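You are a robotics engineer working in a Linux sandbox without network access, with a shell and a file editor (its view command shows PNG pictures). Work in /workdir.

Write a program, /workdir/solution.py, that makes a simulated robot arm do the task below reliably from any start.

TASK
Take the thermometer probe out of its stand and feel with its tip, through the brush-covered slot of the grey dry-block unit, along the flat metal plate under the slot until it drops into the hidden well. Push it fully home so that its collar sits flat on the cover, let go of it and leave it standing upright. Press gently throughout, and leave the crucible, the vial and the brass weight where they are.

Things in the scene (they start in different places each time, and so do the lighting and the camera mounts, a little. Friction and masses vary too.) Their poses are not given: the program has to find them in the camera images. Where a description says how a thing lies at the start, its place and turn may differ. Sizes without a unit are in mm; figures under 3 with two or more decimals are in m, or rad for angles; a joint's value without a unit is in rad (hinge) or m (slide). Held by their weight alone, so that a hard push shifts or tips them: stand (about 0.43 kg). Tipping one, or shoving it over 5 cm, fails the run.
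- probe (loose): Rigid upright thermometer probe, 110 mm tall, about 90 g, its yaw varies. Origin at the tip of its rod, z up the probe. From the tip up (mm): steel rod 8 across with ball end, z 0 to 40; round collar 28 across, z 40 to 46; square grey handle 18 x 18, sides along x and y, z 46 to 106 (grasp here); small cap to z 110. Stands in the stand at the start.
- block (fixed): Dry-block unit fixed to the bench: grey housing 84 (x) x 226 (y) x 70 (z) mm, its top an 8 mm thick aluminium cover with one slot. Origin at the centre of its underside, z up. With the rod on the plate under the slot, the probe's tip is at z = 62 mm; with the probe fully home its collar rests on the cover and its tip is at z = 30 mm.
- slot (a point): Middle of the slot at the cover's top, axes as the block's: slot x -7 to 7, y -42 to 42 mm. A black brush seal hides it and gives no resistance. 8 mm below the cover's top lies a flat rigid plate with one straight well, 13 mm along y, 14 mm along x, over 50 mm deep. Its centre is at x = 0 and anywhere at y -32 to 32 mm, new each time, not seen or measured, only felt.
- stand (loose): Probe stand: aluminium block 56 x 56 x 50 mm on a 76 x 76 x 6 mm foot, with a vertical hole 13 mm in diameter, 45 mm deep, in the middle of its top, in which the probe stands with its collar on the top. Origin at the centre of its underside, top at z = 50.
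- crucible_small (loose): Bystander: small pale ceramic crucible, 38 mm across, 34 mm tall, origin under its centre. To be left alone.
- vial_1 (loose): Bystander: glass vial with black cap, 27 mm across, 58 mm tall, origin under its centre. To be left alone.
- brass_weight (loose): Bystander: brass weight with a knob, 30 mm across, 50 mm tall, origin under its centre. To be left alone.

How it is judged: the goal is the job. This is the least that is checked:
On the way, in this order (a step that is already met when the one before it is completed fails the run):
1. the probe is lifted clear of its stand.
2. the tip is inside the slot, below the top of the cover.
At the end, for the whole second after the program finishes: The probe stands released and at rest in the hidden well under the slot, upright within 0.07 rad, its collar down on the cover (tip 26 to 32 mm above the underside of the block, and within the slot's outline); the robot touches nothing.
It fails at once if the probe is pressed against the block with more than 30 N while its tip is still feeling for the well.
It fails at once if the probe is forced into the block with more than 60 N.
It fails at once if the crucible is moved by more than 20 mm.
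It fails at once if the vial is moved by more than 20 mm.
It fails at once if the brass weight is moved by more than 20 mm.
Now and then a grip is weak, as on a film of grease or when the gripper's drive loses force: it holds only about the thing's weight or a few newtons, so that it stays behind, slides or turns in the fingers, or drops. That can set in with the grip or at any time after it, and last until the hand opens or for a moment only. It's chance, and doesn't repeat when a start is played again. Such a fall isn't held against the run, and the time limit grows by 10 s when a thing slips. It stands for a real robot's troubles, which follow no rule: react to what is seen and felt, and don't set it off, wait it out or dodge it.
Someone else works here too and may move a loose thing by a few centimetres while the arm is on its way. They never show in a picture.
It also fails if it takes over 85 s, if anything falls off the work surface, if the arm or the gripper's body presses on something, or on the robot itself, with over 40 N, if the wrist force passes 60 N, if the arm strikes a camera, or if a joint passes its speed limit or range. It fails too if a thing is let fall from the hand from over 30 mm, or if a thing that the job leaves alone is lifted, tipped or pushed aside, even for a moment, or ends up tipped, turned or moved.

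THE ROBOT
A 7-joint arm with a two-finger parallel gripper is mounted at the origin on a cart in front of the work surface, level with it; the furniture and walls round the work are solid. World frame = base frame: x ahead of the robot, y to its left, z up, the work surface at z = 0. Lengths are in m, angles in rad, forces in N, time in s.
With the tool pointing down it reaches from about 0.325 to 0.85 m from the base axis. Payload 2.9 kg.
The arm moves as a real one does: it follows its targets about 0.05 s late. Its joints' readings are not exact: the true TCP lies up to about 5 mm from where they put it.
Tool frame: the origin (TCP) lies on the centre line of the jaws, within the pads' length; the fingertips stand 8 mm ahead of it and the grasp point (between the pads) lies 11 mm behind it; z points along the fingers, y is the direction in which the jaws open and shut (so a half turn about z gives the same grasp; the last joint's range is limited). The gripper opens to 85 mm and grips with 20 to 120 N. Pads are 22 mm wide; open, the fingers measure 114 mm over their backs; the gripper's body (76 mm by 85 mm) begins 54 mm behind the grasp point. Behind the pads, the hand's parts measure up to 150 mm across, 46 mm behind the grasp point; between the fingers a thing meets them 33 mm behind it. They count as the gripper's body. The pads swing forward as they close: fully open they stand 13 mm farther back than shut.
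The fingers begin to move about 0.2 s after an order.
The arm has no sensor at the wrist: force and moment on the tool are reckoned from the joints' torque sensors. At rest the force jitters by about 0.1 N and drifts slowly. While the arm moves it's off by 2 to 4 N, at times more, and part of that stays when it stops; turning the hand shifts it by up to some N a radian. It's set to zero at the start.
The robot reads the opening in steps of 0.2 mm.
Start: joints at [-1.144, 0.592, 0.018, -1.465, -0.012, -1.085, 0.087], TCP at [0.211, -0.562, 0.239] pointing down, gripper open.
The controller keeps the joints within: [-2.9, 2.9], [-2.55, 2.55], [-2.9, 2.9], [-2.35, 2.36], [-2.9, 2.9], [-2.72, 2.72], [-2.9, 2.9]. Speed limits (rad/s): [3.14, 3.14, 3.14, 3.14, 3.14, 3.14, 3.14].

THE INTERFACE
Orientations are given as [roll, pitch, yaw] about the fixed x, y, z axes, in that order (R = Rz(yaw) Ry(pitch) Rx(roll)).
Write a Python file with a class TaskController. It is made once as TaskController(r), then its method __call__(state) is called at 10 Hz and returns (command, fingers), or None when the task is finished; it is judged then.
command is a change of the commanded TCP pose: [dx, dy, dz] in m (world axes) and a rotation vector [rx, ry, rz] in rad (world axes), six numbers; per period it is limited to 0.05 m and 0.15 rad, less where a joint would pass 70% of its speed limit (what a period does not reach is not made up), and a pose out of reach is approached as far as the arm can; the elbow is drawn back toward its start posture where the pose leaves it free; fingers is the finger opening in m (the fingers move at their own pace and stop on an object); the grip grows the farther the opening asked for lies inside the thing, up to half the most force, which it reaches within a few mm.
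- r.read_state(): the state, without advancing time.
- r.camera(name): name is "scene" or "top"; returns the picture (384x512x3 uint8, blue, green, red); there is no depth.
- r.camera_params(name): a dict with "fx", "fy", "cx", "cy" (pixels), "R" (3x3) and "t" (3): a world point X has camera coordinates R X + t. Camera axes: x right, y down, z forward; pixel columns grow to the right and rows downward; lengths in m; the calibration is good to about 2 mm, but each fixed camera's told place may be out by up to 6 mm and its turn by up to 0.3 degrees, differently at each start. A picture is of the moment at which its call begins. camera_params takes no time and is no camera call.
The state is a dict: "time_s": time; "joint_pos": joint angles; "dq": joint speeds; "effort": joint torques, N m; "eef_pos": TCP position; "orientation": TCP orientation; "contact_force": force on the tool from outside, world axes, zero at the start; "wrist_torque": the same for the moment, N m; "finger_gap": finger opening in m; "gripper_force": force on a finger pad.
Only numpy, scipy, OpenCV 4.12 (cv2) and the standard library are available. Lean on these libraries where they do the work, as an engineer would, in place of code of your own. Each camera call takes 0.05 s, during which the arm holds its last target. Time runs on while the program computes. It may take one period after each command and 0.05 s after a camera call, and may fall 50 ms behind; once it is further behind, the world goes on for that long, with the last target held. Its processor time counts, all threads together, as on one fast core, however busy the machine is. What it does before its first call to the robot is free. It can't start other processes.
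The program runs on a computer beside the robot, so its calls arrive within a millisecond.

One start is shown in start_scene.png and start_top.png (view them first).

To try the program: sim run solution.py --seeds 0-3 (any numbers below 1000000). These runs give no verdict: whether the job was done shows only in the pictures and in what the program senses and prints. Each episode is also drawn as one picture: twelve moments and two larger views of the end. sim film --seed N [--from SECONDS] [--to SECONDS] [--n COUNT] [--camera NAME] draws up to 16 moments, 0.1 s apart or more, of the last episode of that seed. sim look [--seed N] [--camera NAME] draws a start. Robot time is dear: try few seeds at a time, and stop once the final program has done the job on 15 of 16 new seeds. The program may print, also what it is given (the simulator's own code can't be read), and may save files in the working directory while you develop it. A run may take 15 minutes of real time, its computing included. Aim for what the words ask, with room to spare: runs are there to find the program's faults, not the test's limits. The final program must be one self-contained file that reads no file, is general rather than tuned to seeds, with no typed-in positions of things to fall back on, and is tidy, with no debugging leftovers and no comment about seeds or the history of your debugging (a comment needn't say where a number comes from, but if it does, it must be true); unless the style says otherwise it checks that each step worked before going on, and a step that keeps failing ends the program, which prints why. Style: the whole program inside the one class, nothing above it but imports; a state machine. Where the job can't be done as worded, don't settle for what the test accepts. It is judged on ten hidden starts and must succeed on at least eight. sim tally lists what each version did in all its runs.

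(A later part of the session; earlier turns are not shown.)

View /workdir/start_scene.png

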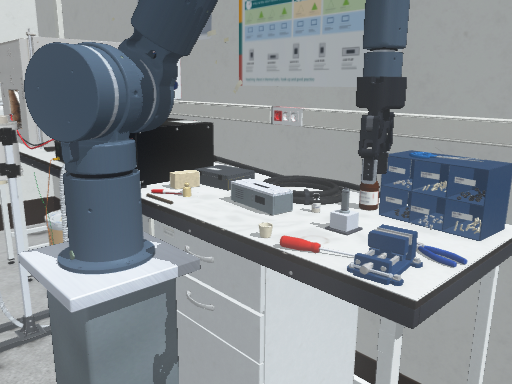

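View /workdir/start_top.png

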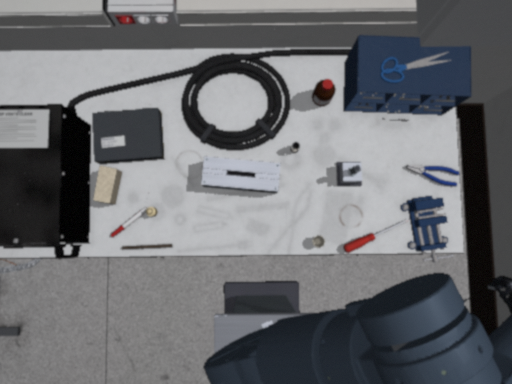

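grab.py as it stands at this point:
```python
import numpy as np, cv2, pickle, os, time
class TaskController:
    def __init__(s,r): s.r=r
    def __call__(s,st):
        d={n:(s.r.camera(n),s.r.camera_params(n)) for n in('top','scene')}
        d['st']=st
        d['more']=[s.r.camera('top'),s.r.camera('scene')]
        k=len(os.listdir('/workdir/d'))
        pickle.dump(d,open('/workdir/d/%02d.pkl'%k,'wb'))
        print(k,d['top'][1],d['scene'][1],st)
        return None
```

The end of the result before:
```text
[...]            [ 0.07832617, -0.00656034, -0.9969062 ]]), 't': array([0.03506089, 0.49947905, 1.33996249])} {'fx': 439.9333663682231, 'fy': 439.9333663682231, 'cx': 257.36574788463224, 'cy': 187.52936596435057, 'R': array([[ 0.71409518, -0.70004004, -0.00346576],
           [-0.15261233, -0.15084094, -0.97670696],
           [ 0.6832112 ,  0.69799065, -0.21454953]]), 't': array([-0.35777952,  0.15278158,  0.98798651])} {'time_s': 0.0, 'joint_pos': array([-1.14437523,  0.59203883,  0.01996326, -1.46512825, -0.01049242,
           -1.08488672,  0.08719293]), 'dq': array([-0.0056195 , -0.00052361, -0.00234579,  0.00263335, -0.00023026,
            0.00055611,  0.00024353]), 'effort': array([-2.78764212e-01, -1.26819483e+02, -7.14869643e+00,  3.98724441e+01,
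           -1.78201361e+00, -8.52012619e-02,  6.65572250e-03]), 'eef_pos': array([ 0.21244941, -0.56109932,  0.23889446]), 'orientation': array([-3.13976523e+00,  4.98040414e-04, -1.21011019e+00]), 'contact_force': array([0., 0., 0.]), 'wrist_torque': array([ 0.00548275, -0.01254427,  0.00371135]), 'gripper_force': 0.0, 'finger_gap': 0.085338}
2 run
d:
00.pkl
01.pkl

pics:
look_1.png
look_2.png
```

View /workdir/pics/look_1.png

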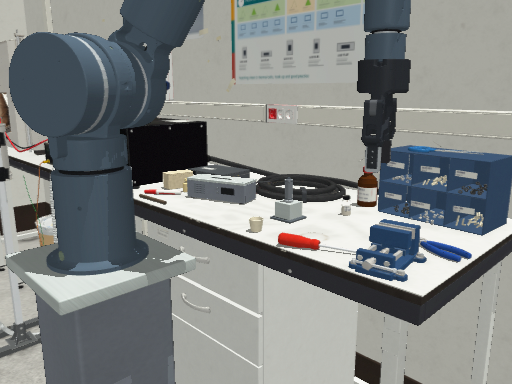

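```bash
cd /workdir; sed -i 's/print(k.*/print(k)/; s/k=len(os.listdir.*/k=int(time.time_ns()\/\/1000%10**9)+np.random.default_rng().integers(1000)/' grab.py; sim run grab.py --seeds 2-13 | grep -v peaks | tr '\n' ' '; ls d
cat > mont.py <<'E'
import pickle,glob,cv2,numpy as np
fs=sorted(glob.glob('d/*.pkl'))
D=[pickle.load(open(f,'rb')) for f in fs]
T=[cv2.resize(d['top'][0][90:270,130:430],None,fx=2,fy=2,interpolation=cv2.INTER_CUBIC) for d in D]
S=[cv2.resize(d['scene'][0][140:280,160:420],None,fx=2.3,fy=2.3,interpolation=cv2.INTER_CUBIC) for d in D]
def m(L,n):
    L=L+[L[0]*0]*(-len(L)%n)
    return np.vstack([np.hstack(L[i:i+n]) for i in range(0,len(L),n)])
cv2.imwrite('pics/T.png',m(T,3));cv2.imwrite('pics/S.png',m(S,3))
E
python3 mont.py
```

View /workdir/pics/T.png

View /workdir/pics/S.png

```text
seed 2: ran (1.5 s)   printed:     190157714 seed 3: ran (1.5 s)   printed:     189950026 seed 4: ran (1.5 s)   printed:     191288353 seed 5: ran (1.5 s)   printed:     191086096 seed 6: ran (1.5 s)   printed:     196019306 seed 7: ran (1.5 s)   printed:     196994802 seed 8: ran (1.5 s)   printed:     197565031 seed 9: ran (1.5 s)   printed:     197660669 seed 10: ran (1.5 s)   printed:     201155423 seed 11: ran (1.5 s)   printed:     203208659 seed 12: ran (1.5 s)   printed:     202929014 seed 13: ran (1.5 s)   printed:     203313627 12 run 00.pkl
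01.pkl
189950026.pkl
190157714.pkl
191086096.pkl
191288353.pkl
196019306.pkl
196994802.pkl
197565031.pkl
197660669.pkl
201155423.pkl
202929014.pkl
203208659.pkl
203313627.pkl
```

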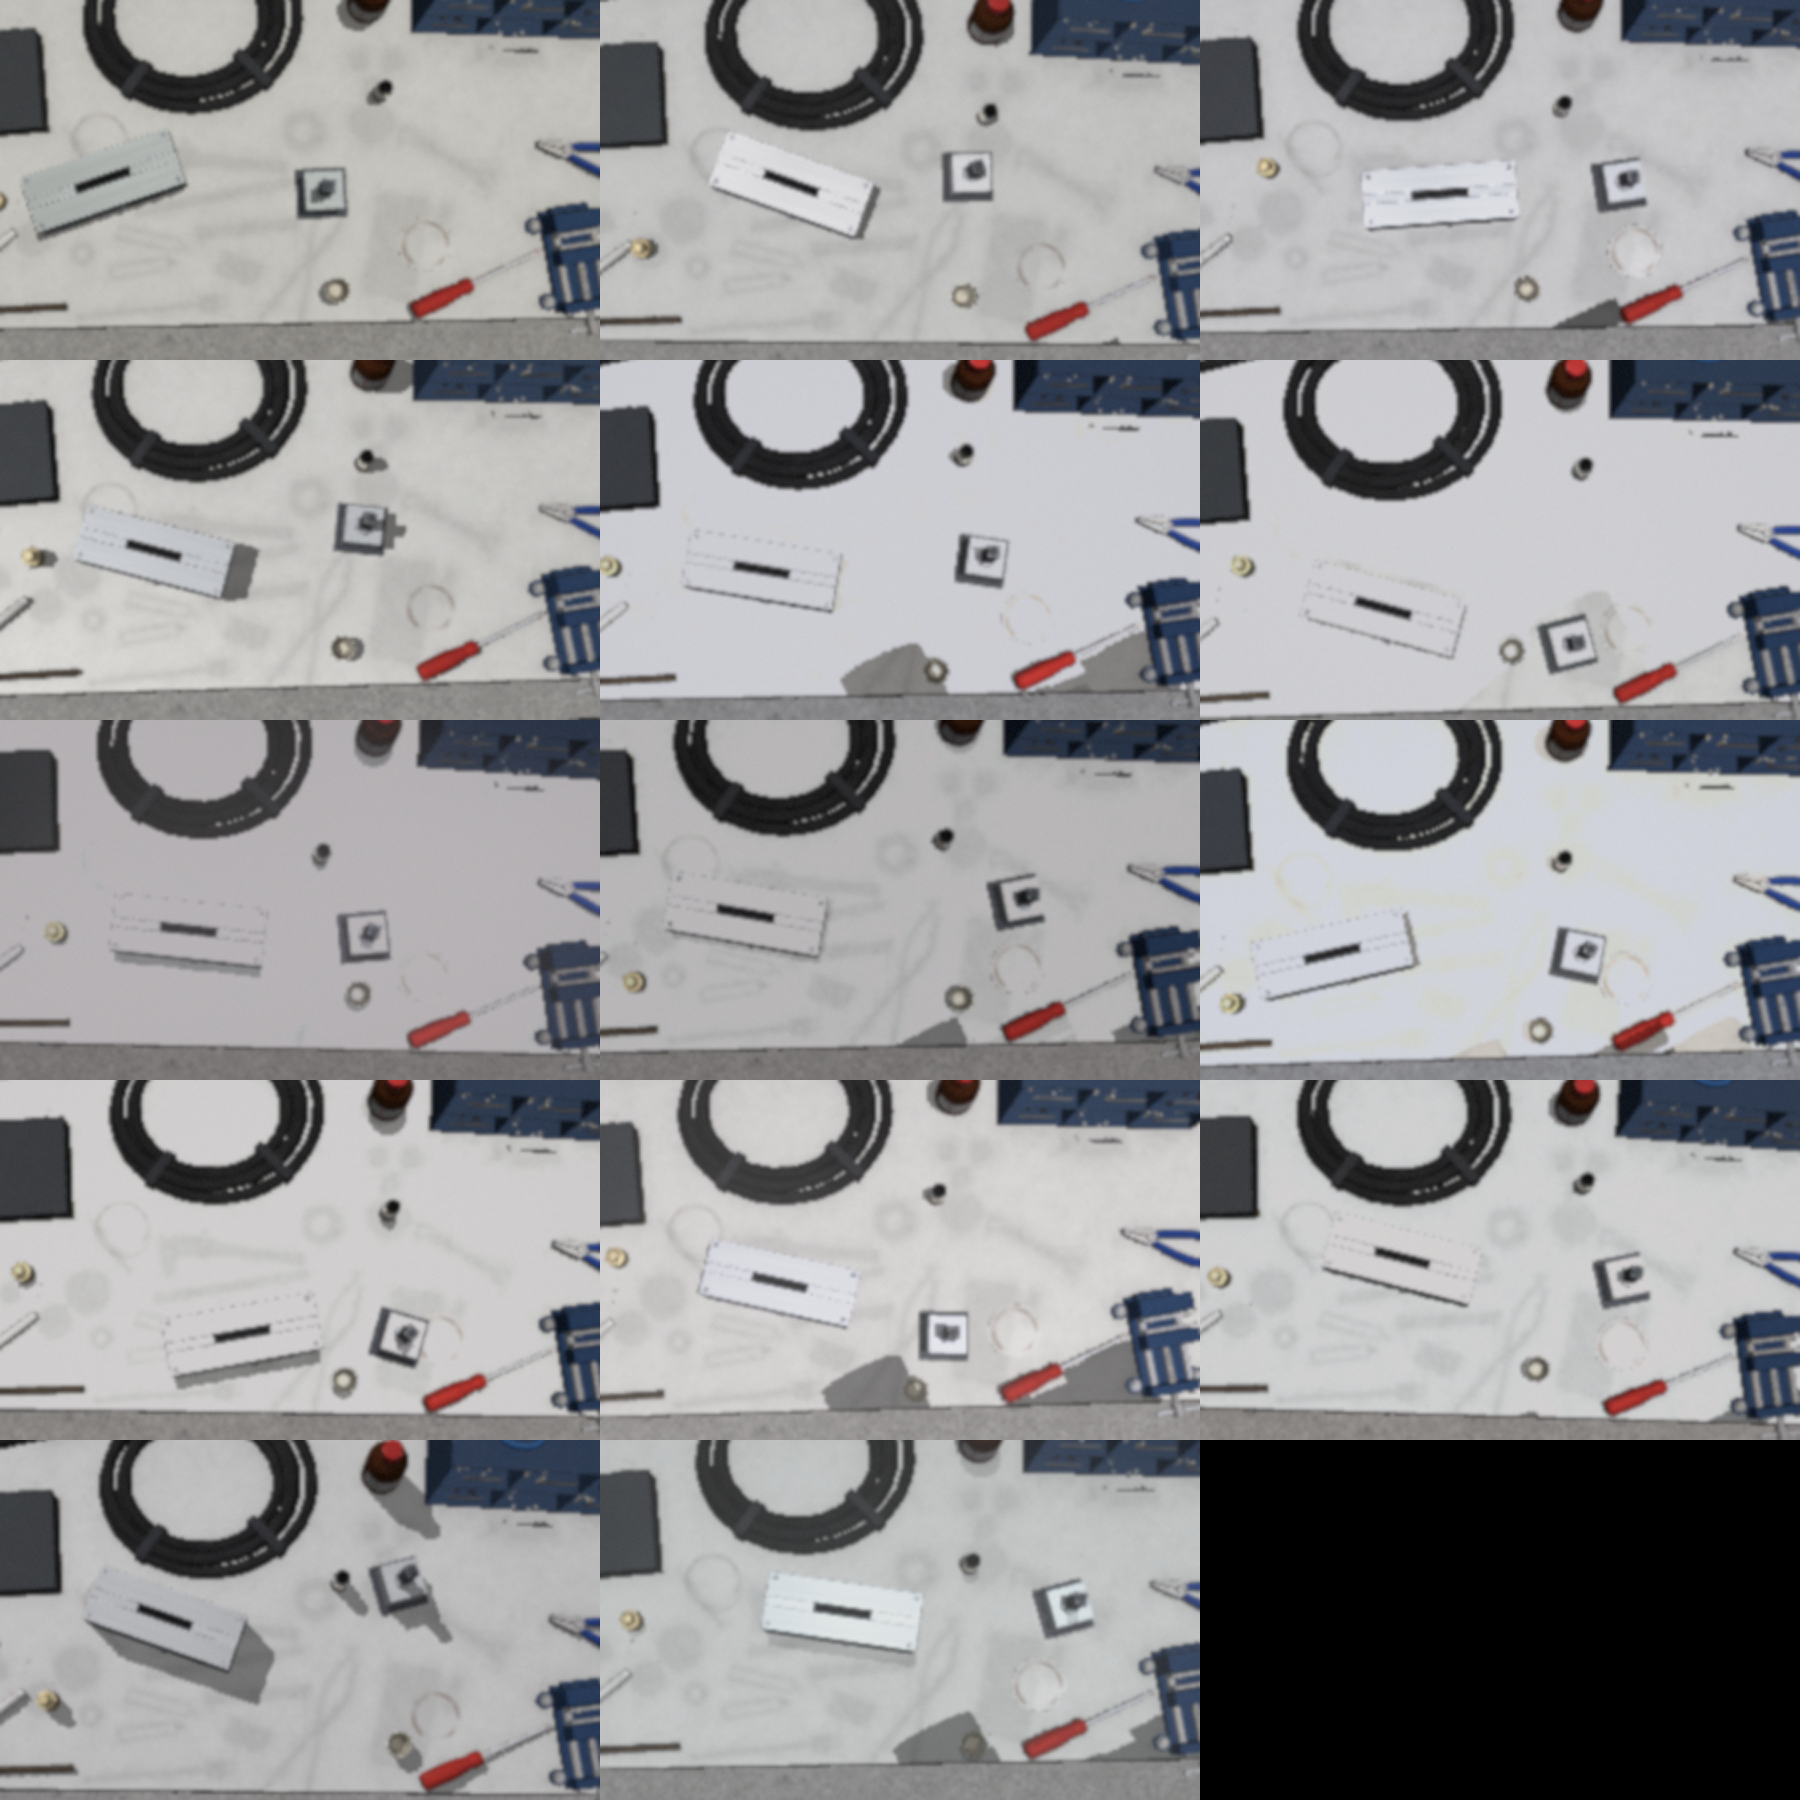

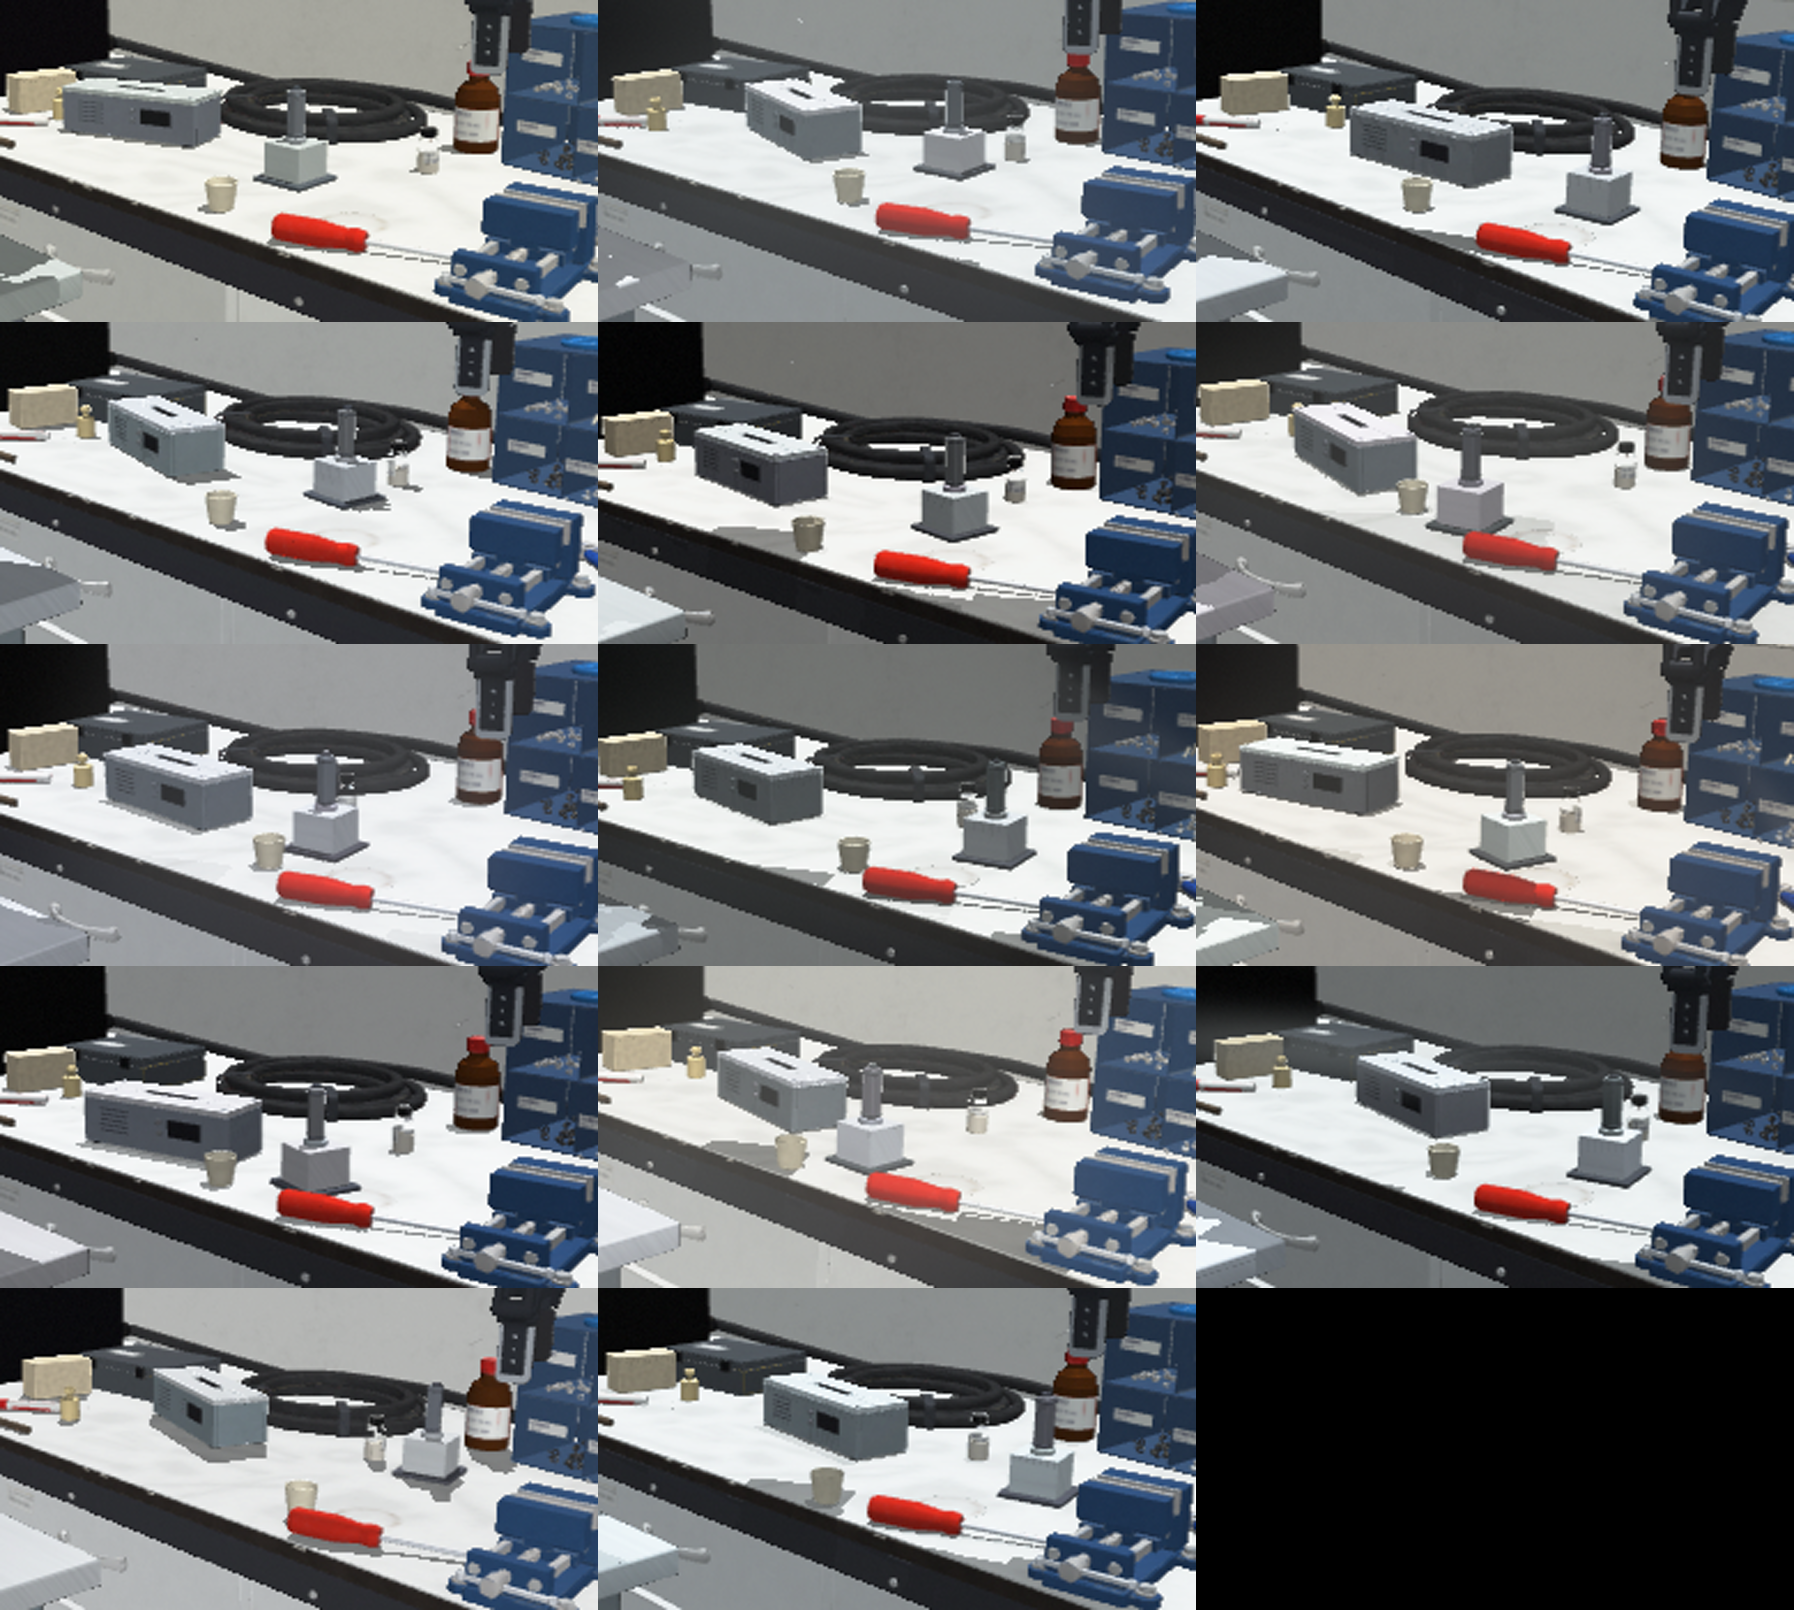

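```bash
cd /workdir; cat > mont2.py <<'E'
import pickle,glob,cv2,numpy as np
fs=sorted(glob.glob('d/*.pkl'))
D=[pickle.load(open(f,'rb')) for f in fs]
P=[(322,190),(968-600,176),(1622-1200,185),(362,168),(382,200),(368,283),(364,216),(416,180),(378,235),(398,257),(344,255),(422,200),(400,143),(464,168)]
T=[];S=[]
for d,p in zip(D,P):
    u,v=130+p[0]//2,90+p[1]//2
    T.append(cv2.resize(d['top'][0][v-20:v+20,u-20:u+20],None,fx=9,fy=9,interpolation=cv2.INTER_NEAREST))
    c=d['top'][1];C=-c['R'].T@c['t'];r=c['R'].T@[(u-c['cx'])/c['fx'],(v-c['cy'])/c['fy'],1];X=C+r*(.02-C[2])/r[2];X[2]=.065
    print(X.round(3),C.round(3),(-d['scene'][1]['R'].T@d['scene'][1]['t']).round(3), np.std(d['top'][0].astype(float)-d['more'][0]),np.std(d['scene'][0].astype(float)-d['more'][1]))
    c=d['scene'][1];q=c['R']@X+c['t'];u=int(q[0]/q[2]*c['fx']+c['cx']);v=int(q[1]/q[2]*c['fy']+c['cy'])
    S.append(cv2.resize(d['scene'][0][v-30:v+30,u-22:u+22],None,fx=8,fy=8,interpolation=cv2.INTER_NEAREST))
def m(L,n):
    L=L+[L[0]*0]*(-len(L)%n)
    return np.vstack([np.hstack(L[i:i+n]) for i in range(0,len(L),n)])
cv2.imwrite('pics/T.png',m(T,5));cv2.imwrite('pics/S.png',m(S,5))
E
python3 mont2.py
```

View /workdir/pics/T.png

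View /workdir/pics/S.png

```text
[ 0.519 -0.096  0.065] [0.394 0.034 1.375] [-0.396 -0.917  0.36 ] 1.2843655309442639 1.3131608142823876
[ 0.578 -0.148  0.065] [0.394 0.045 1.379] [-0.412 -0.935  0.357] 1.2042609023660813 1.1985570755559605
[ 0.542 -0.246  0.065] [0.395 0.027 1.399] [-0.407 -0.924  0.37 ] 1.2400373105902402 1.3523994577934224
[ 0.569 -0.156  0.065] [0.38  0.027 1.404] [-0.417 -0.936  0.366] 1.2090335237385634 1.363589129472906
[ 0.526 -0.188  0.065] [0.37  0.033 1.401] [-0.405 -0.908  0.359] 1.2893864441079093 1.2933340456134144
[ 0.416 -0.163  0.065] [0.396 0.033 1.371] [-0.401 -0.913  0.382] 1.2777288368020385 1.2058675903044687
[ 0.499 -0.167  0.065] [0.378 0.014 1.402] [-0.395 -0.908  0.383] 1.237361652494344 1.2202203495578878
[ 0.544 -0.257  0.065] [0.395 0.043 1.372] [-0.426 -0.929  0.354] 1.3585218274702748 1.0043021974081692
[ 0.476 -0.187  0.065] [0.369 0.039 1.393] [-0.427 -0.916  0.377] 1.2549683989754143 1.5163404015550468
[ 0.449 -0.192  0.065] [0.368 0.028 1.399] [-0.416 -0.903  0.358] 1.256044562122643 1.2509700808128448
[ 0.436 -0.145  0.065] [0.383 0.029 1.405] [-0.426 -0.914  0.356] 1.1321309260532721 1.3831363864016524
[ 0.536 -0.253  0.065] [0.375 0.025 1.404] [-0.396 -0.92   0.373] 1.2717027468478794 1.1755794612917712
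[ 0.633 -0.207  0.065] [0.371 0.031 1.373] [-0.425 -0.912  0.378] 1.2200017965011711 1.467096785231447
[ 0.557 -0.298  0.065] [0.394 0.019 1.381] [-0.408 -0.917  0.359] 1.1151300425896922 1.280283584757793
```

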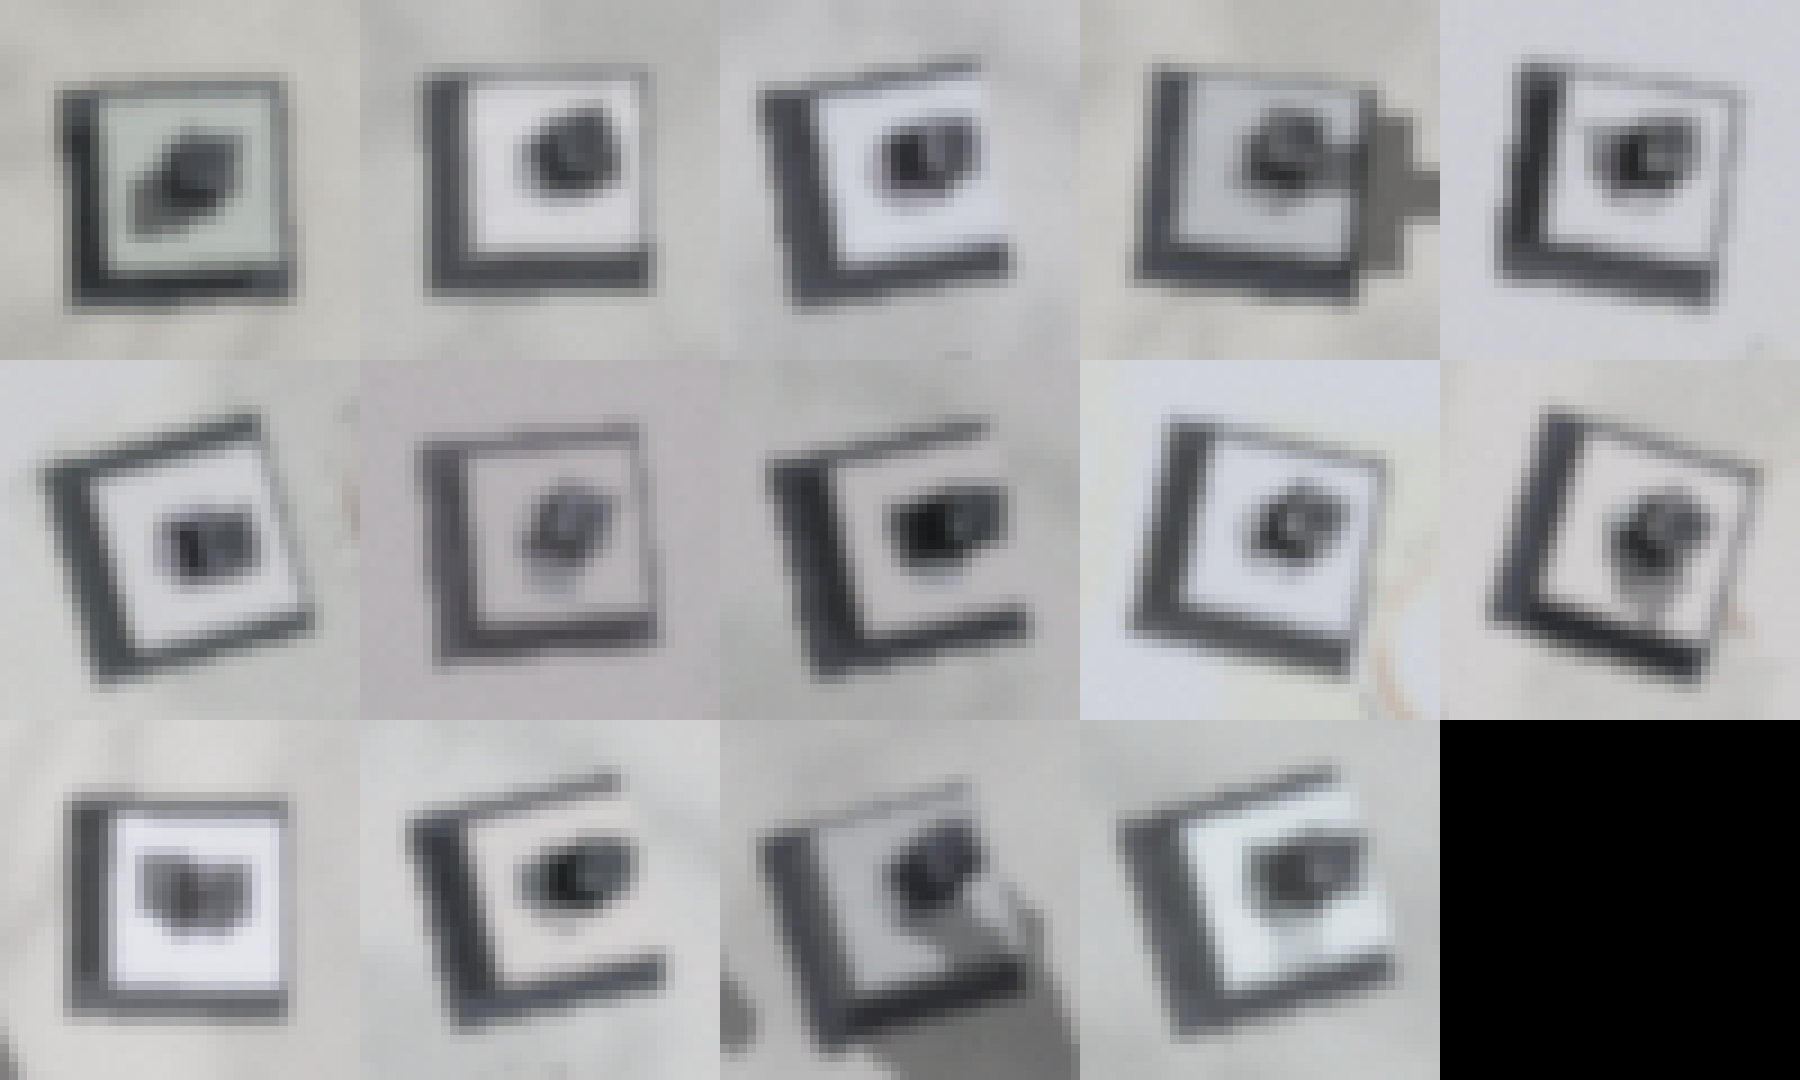

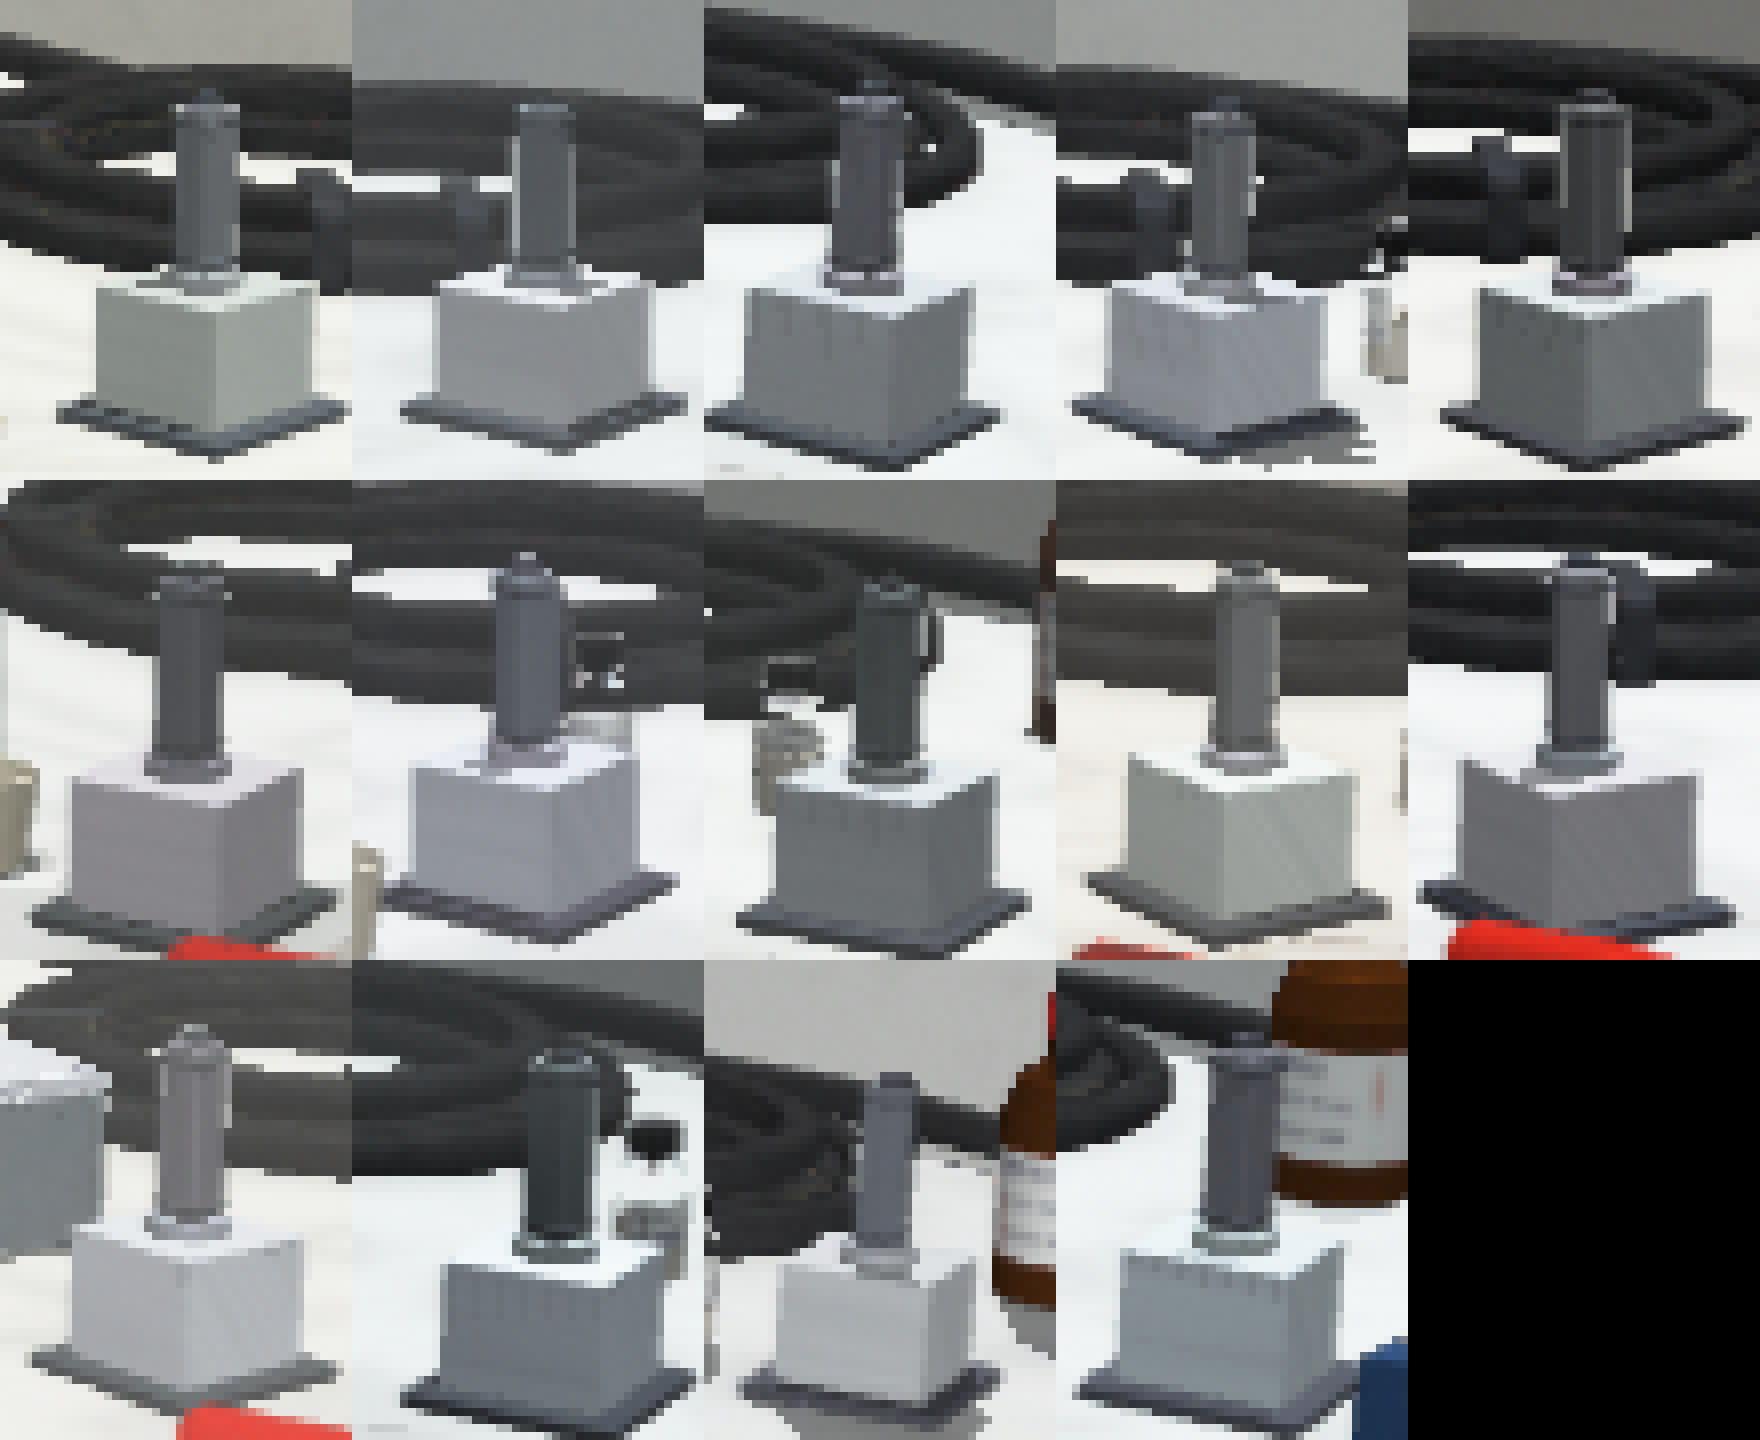

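```bash
cd /workdir; cat > vis.py <<'E'
import cv2, numpy as np
from scipy.optimize import least_squares, minimize
class V:
    COVER_Z=0.070
    @staticmethod
    def project(cam, points):
        p = np.asarray(points) @ cam["R"].T + cam["t"]
        return p[..., :2] / p[..., 2:] * [cam["fx"], cam["fy"]] + [cam["cx"], cam["cy"]]
    @staticmethod
    def back_project(cam, pixels, z):
        pixels = np.asarray(pixels, float)
        xy = (pixels - [cam["cx"], cam["cy"]]) / [cam["fx"], cam["fy"]]
        rays = np.concatenate([xy, np.ones_like(xy[..., :1])], -1) @ cam["R"]
        eye = -cam["R"].T @ cam["t"]
        return eye + rays * (z - eye[2]) / rays[..., 2:]
    def find_slot(self, cam, grey):
        dark = cv2.morphologyEx(grey, cv2.MORPH_BLACKHAT, np.ones((11, 11), np.uint8))
        ratio = dark / (grey + dark + 1)
        count, labels, stats, _ = cv2.connectedComponentsWithStats((ratio > 0.35).astype(np.uint8))
        best=None; out=[]
        for i in np.flatnonzero((stats[:, 4] > 80) & (stats[:, 4] < 320)):
            blob = cv2.dilate((labels == i).astype(np.uint8), np.ones((3, 3), np.uint8))
            rows, cols = np.nonzero(blob)
            w = np.clip(ratio[rows, cols]/np.percentile(ratio[rows,cols],80),0,1)
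            pts = self.back_project(cam, np.c_[cols, rows], self.COVER_Z)[:, :2]
            centre = np.average(pts, 0, w)
            var, axes = np.linalg.eigh(np.cov(pts.T, aweights=w))
            width, length = np.sqrt(12 * var)
            along = axes[:, 1] * np.sign(axes[1, 1]); across=np.array([along[1],-along[0]])
            ring=np.array([np.r_[centre+a*across+b*along,self.COVER_Z] for a in(-.028,-.018,.018,.028) for b in np.linspace(-.09,.09,9)])
            uv=self.project(cam,ring).astype(np.float32)
            cover=cv2.remap(grey,uv[None,:,0],uv[None,:,1],cv2.INTER_LINEAR)
            cost=abs(length-.084)/.01+abs(width-.016)/.005+cover.std()/cover.mean()/.1
            out.append((cost,centre,np.arctan2(across[1],across[0]),length,width))
        out.sort(key=lambda o:o[0])
        return out
    @staticmethod
    def prism(centre, yaw, half, z0, z1, sides=4):
        a = yaw + (np.arange(sides) + 0.5) * 2 * np.pi / sides
        ring = centre + half / np.cos(np.pi / sides) * np.c_[np.cos(a), np.sin(a)]
        return np.r_[np.c_[ring, np.full(sides, z0)], np.c_[ring, np.full(sides, z1)]]
    def coverage(self, cam, points, box):
        """Share of each pixel of box that the convex hull of points covers."""
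        u, v, w, h = box
        hull = cv2.convexHull((self.project(cam, points) - [u, v]).astype(np.float32))[:, 0]
        edge = np.roll(hull, -1, 0) - hull
        normal = np.c_[-edge[:, 1], edge[:, 0]] / (np.linalg.norm(edge, axis=1, keepdims=True)+1e-9)
        grid = np.mgrid[:w, :h].T
        inside = (grid @ normal.T.astype(np.float32) - (normal * hull).sum(1)).min(-1)
        return np.clip(0.5 + inside / 2.0, 0, 1)
    def stand_layers(self, cam, pose, box, probe=True):
        xy, yaw = np.asarray(pose[:2]), pose[2]
        solids = [self.prism(xy, yaw, .038, 0, .006), self.prism(xy, yaw, .028, .006, .05),
                  self.prism(xy, yaw, .028, .05, .05)[:4], self.prism(xy, 0, .0105, .056, .116, 8)]
        layers=[np.ones(box[:1:-1])]
        for s in solids:
            c=self.coverage(cam,s,box)
            layers=[l*(1-c) for l in layers]+[c]
        return np.stack(layers,-1)
    def box_at(self,cam,xy,half=22):
        u,v=np.round(self.project(cam,[xy[0],xy[1],.02])).astype(int)
        return (u-half,v-half,2*half+1,2*half+1)
    def fit_stand(self,cam,grey,pose):
        box=self.box_at(cam,pose,21)
        u,v,w,h=box
        patch=grey[v:v+h,u:u+w].ravel()
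        def res(p):
            L=self.stand_layers(cam,p,box).reshape(-1,5)
            self.sh=np.linalg.lstsq(L,patch,rcond=None)[0]
            return (L@self.sh-patch)/patch.std()
        f=least_squares(res,pose,x_scale=[.002,.002,.05],diff_step=None,loss='soft_l1',f_scale=.2,max_nfev=15,jac=lambda p:np.stack([(res(p+d)-res(p-d))/(2*d.sum()) for d in np.diag([4e-4,4e-4,.01])],1),xtol=1e-3,ftol=1e-3)
        return f.x,1-np.mean(res(f.x)**2)
    def find_stand(self,cam,grey):
        out=[]
        for x in np.arange(.36,.8,.12):
            for y in np.arange(-.48,.49,.12):
                if not .3<np.hypot(x,y)<.9: continue
                box=self.box_at(cam,(x,y),18)
                u,v,w,h=box;m=22
                if min(u,v)<m or u+w+m>grey.shape[1] or v+h+m>grey.shape[0]: continue
                area=grey[v-m:v+h+m,u-m:u+w+m]
                for yaw in np.arange(-3,3)*np.pi/12:
                    t=(self.stand_layers(cam,(x,y,yaw),box)@[1,.35,.4,1,.4]).astype(np.float32)
                    _,s,_,loc=cv2.minMaxLoc(cv2.matchTemplate(area,t,cv2.TM_CCOEFF_NORMED))
                    p=self.back_project(cam,self.project(cam,[x,y,.02])+np.array(loc)-m,.02)
                    out.append((s,np.r_[p[:2],yaw]))
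        out.sort(key=lambda o:-o[0])
        return out
if __name__=='__main__':
    import pickle,glob,time
    np.set_printoptions(precision=4,suppress=True,linewidth=200)
    v=V();T=[];S=[]
    for f in sorted(glob.glob('d/*.pkl')):
        d=pickle.load(open(f,'rb'));im,cam=d['top'];g=cv2.cvtColor(im,cv2.COLOR_BGR2GRAY).astype(np.float32)
        t=time.process_time();o=v.find_slot(cam,g);t1=time.process_time()
        s=v.find_stand(cam,g);t2=time.process_time()
        sec=[a for a in s if np.linalg.norm(a[1][:2]-s[0][1][:2])>.04][0]
        p,q=v.fit_stand(cam,g,s[0][1]);t3=time.process_time()
        print(np.r_[o[0][0],o[1][0],o[0][1],o[0][2:]],np.r_[s[0][0],sec[0]],p,round(q,2),v.sh.round(),np.r_[t1-t,t2-t1,t3-t2])
        for name,L in(('top',T),('scene',S)):
            im,cam=d[name];u,w,_,_=v.box_at(cam,p,36);k=5
            c=cv2.resize(im[w:w+72,u:u+72],None,fx=k,fy=k,interpolation=cv2.INTER_CUBIC)
            for P in(v.prism(p[:2],p[2],.038,0,.006)[4:],v.prism(p[:2],p[2],.028,0,.05)[4:],v.prism(p[:2],0,.009,0,.116)[4:]):
                cv2.polylines(c,[np.int32(((v.project(cam,P)-[u,w]+.5)*k-.5)*16)],True,(0,0,255),1,cv2.LINE_AA,4)
            L.append(c)
    def m(L,n):
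        L=L+[L[0]*0]*(-len(L)%n)
        return np.vstack([np.hstack(L[i:i+n]) for i in range(0,len(L),n)])
    cv2.imwrite('pics/T.png',np.vstack([m(T,5),m(S,5)]))
E
OMP_NUM_THREADS=1 python3 vis.py
```

View /workdir/pics/T.png

```text
[0.6046 4.7705 0.5367 0.2273 0.3144 0.0827 0.0147] [0.8855 0.5418] [ 0.5171 -0.0943  0.0344] 0.88 [190.  83.  74. 170.  75.] [0.0461 0.1718 0.038 ]
[ 0.3137  1.4532  0.5612  0.1179 -0.3467  0.0835  0.0152] [0.9013 0.5339] [ 0.5805 -0.148   0.0207] 0.91 [187.  88. 111. 201.  86.] [0.0278 0.1717 0.037 ]
[0.3329 5.0852 0.5267 0.0338 0.0611 0.0838 0.015 ] [0.8716 0.5473] [ 0.5433 -0.2425  0.1379] 0.92 [190.  90.  83. 204.  88.] [0.0309 0.172  0.0384]
[ 0.3367  4.932   0.5393  0.1615 -0.2852  0.0843  0.0152] [0.7695 0.5689] [ 0.5711 -0.155  -0.1327] 0.7 [184.  79.  99. 171.  83.] [0.0365 0.1692 0.0287]
[ 0.2165  4.9647  0.5141  0.147  -0.1837  0.0836  0.0152] [0.879  0.5502] [ 0.5283 -0.1884 -0.1675] 0.92 [205.  88.  75. 196.  86.] [0.0215 0.1689 0.0356]
[ 0.2288  4.6204  0.474   0.1084 -0.2982  0.0835  0.0152] [0.9194 0.5066] [ 0.415  -0.1634  0.218 ] 0.92 [195.  94.  86. 200.  87.] [0.033  0.1698 0.0285]
[ 0.2155  4.7835  0.4991  0.1004 -0.0841  0.0843  0.0152] [0.8955 0.5384] [ 0.4998 -0.1673  0.1066] 0.94 [179.  93.  89. 174.  97.] [0.0312 0.1688 0.0352]
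[ 0.237   4.9392  0.525   0.1474 -0.1931  0.0837  0.0151] [0.9028 0.5571] [ 0.5431 -0.2588  0.186 ] 0.92 [178.  80.  55. 176.  60.] [0.0294 0.1691 0.0287]
[0.1892 4.9692 0.4843 0.1827 0.1998 0.0836 0.0153] [0.9437 0.5091] [ 0.4765 -0.188  -0.2384] 0.95 [209.  95.  94. 208.  99.] [0.032  0.1704 0.0292]
[0.2077 5.1523 0.4484 0.0458 0.1867 0.0837 0.0152] [0.9042 0.5199] [ 0.449  -0.1937 -0.2881] 0.88 [201.  80.  86. 191.  86.] [0.0311 0.1733 0.0364]
[ 0.3026  4.4903  0.5186  0.1031 -0.248   0.0835  0.015 ] [0.8519 0.5585] [ 0.4351 -0.1444 -0.0525] 0.78 [201. 109. 110. 217. 106.] [0.0226 0.1731 0.0281]
[ 0.1962  4.9846  0.5572  0.0855 -0.227   0.0839  0.0151] [0.9258 0.4952] [ 0.5387 -0.2527  0.2353] 0.92 [201.  96.  72. 203.  82.] [0.0326 0.1677 0.03  ]
[ 0.4032  5.2801  0.5698  0.1462 -0.3316  0.0829  0.0151] [0.7579 0.4932] [ 0.6307 -0.2059  0.2665] 0.62 [168.  70.  83. 160.  71.] [0.0298 0.176  0.0259]
[ 0.3979  5.0653  0.5549  0.0371 -0.1643  0.0836  0.0148] [0.925 0.494] [ 0.5595 -0.298   0.2402] 0.92 [192. 100.  95. 210.  94.] [0.0249 0.1709 0.0284]
```

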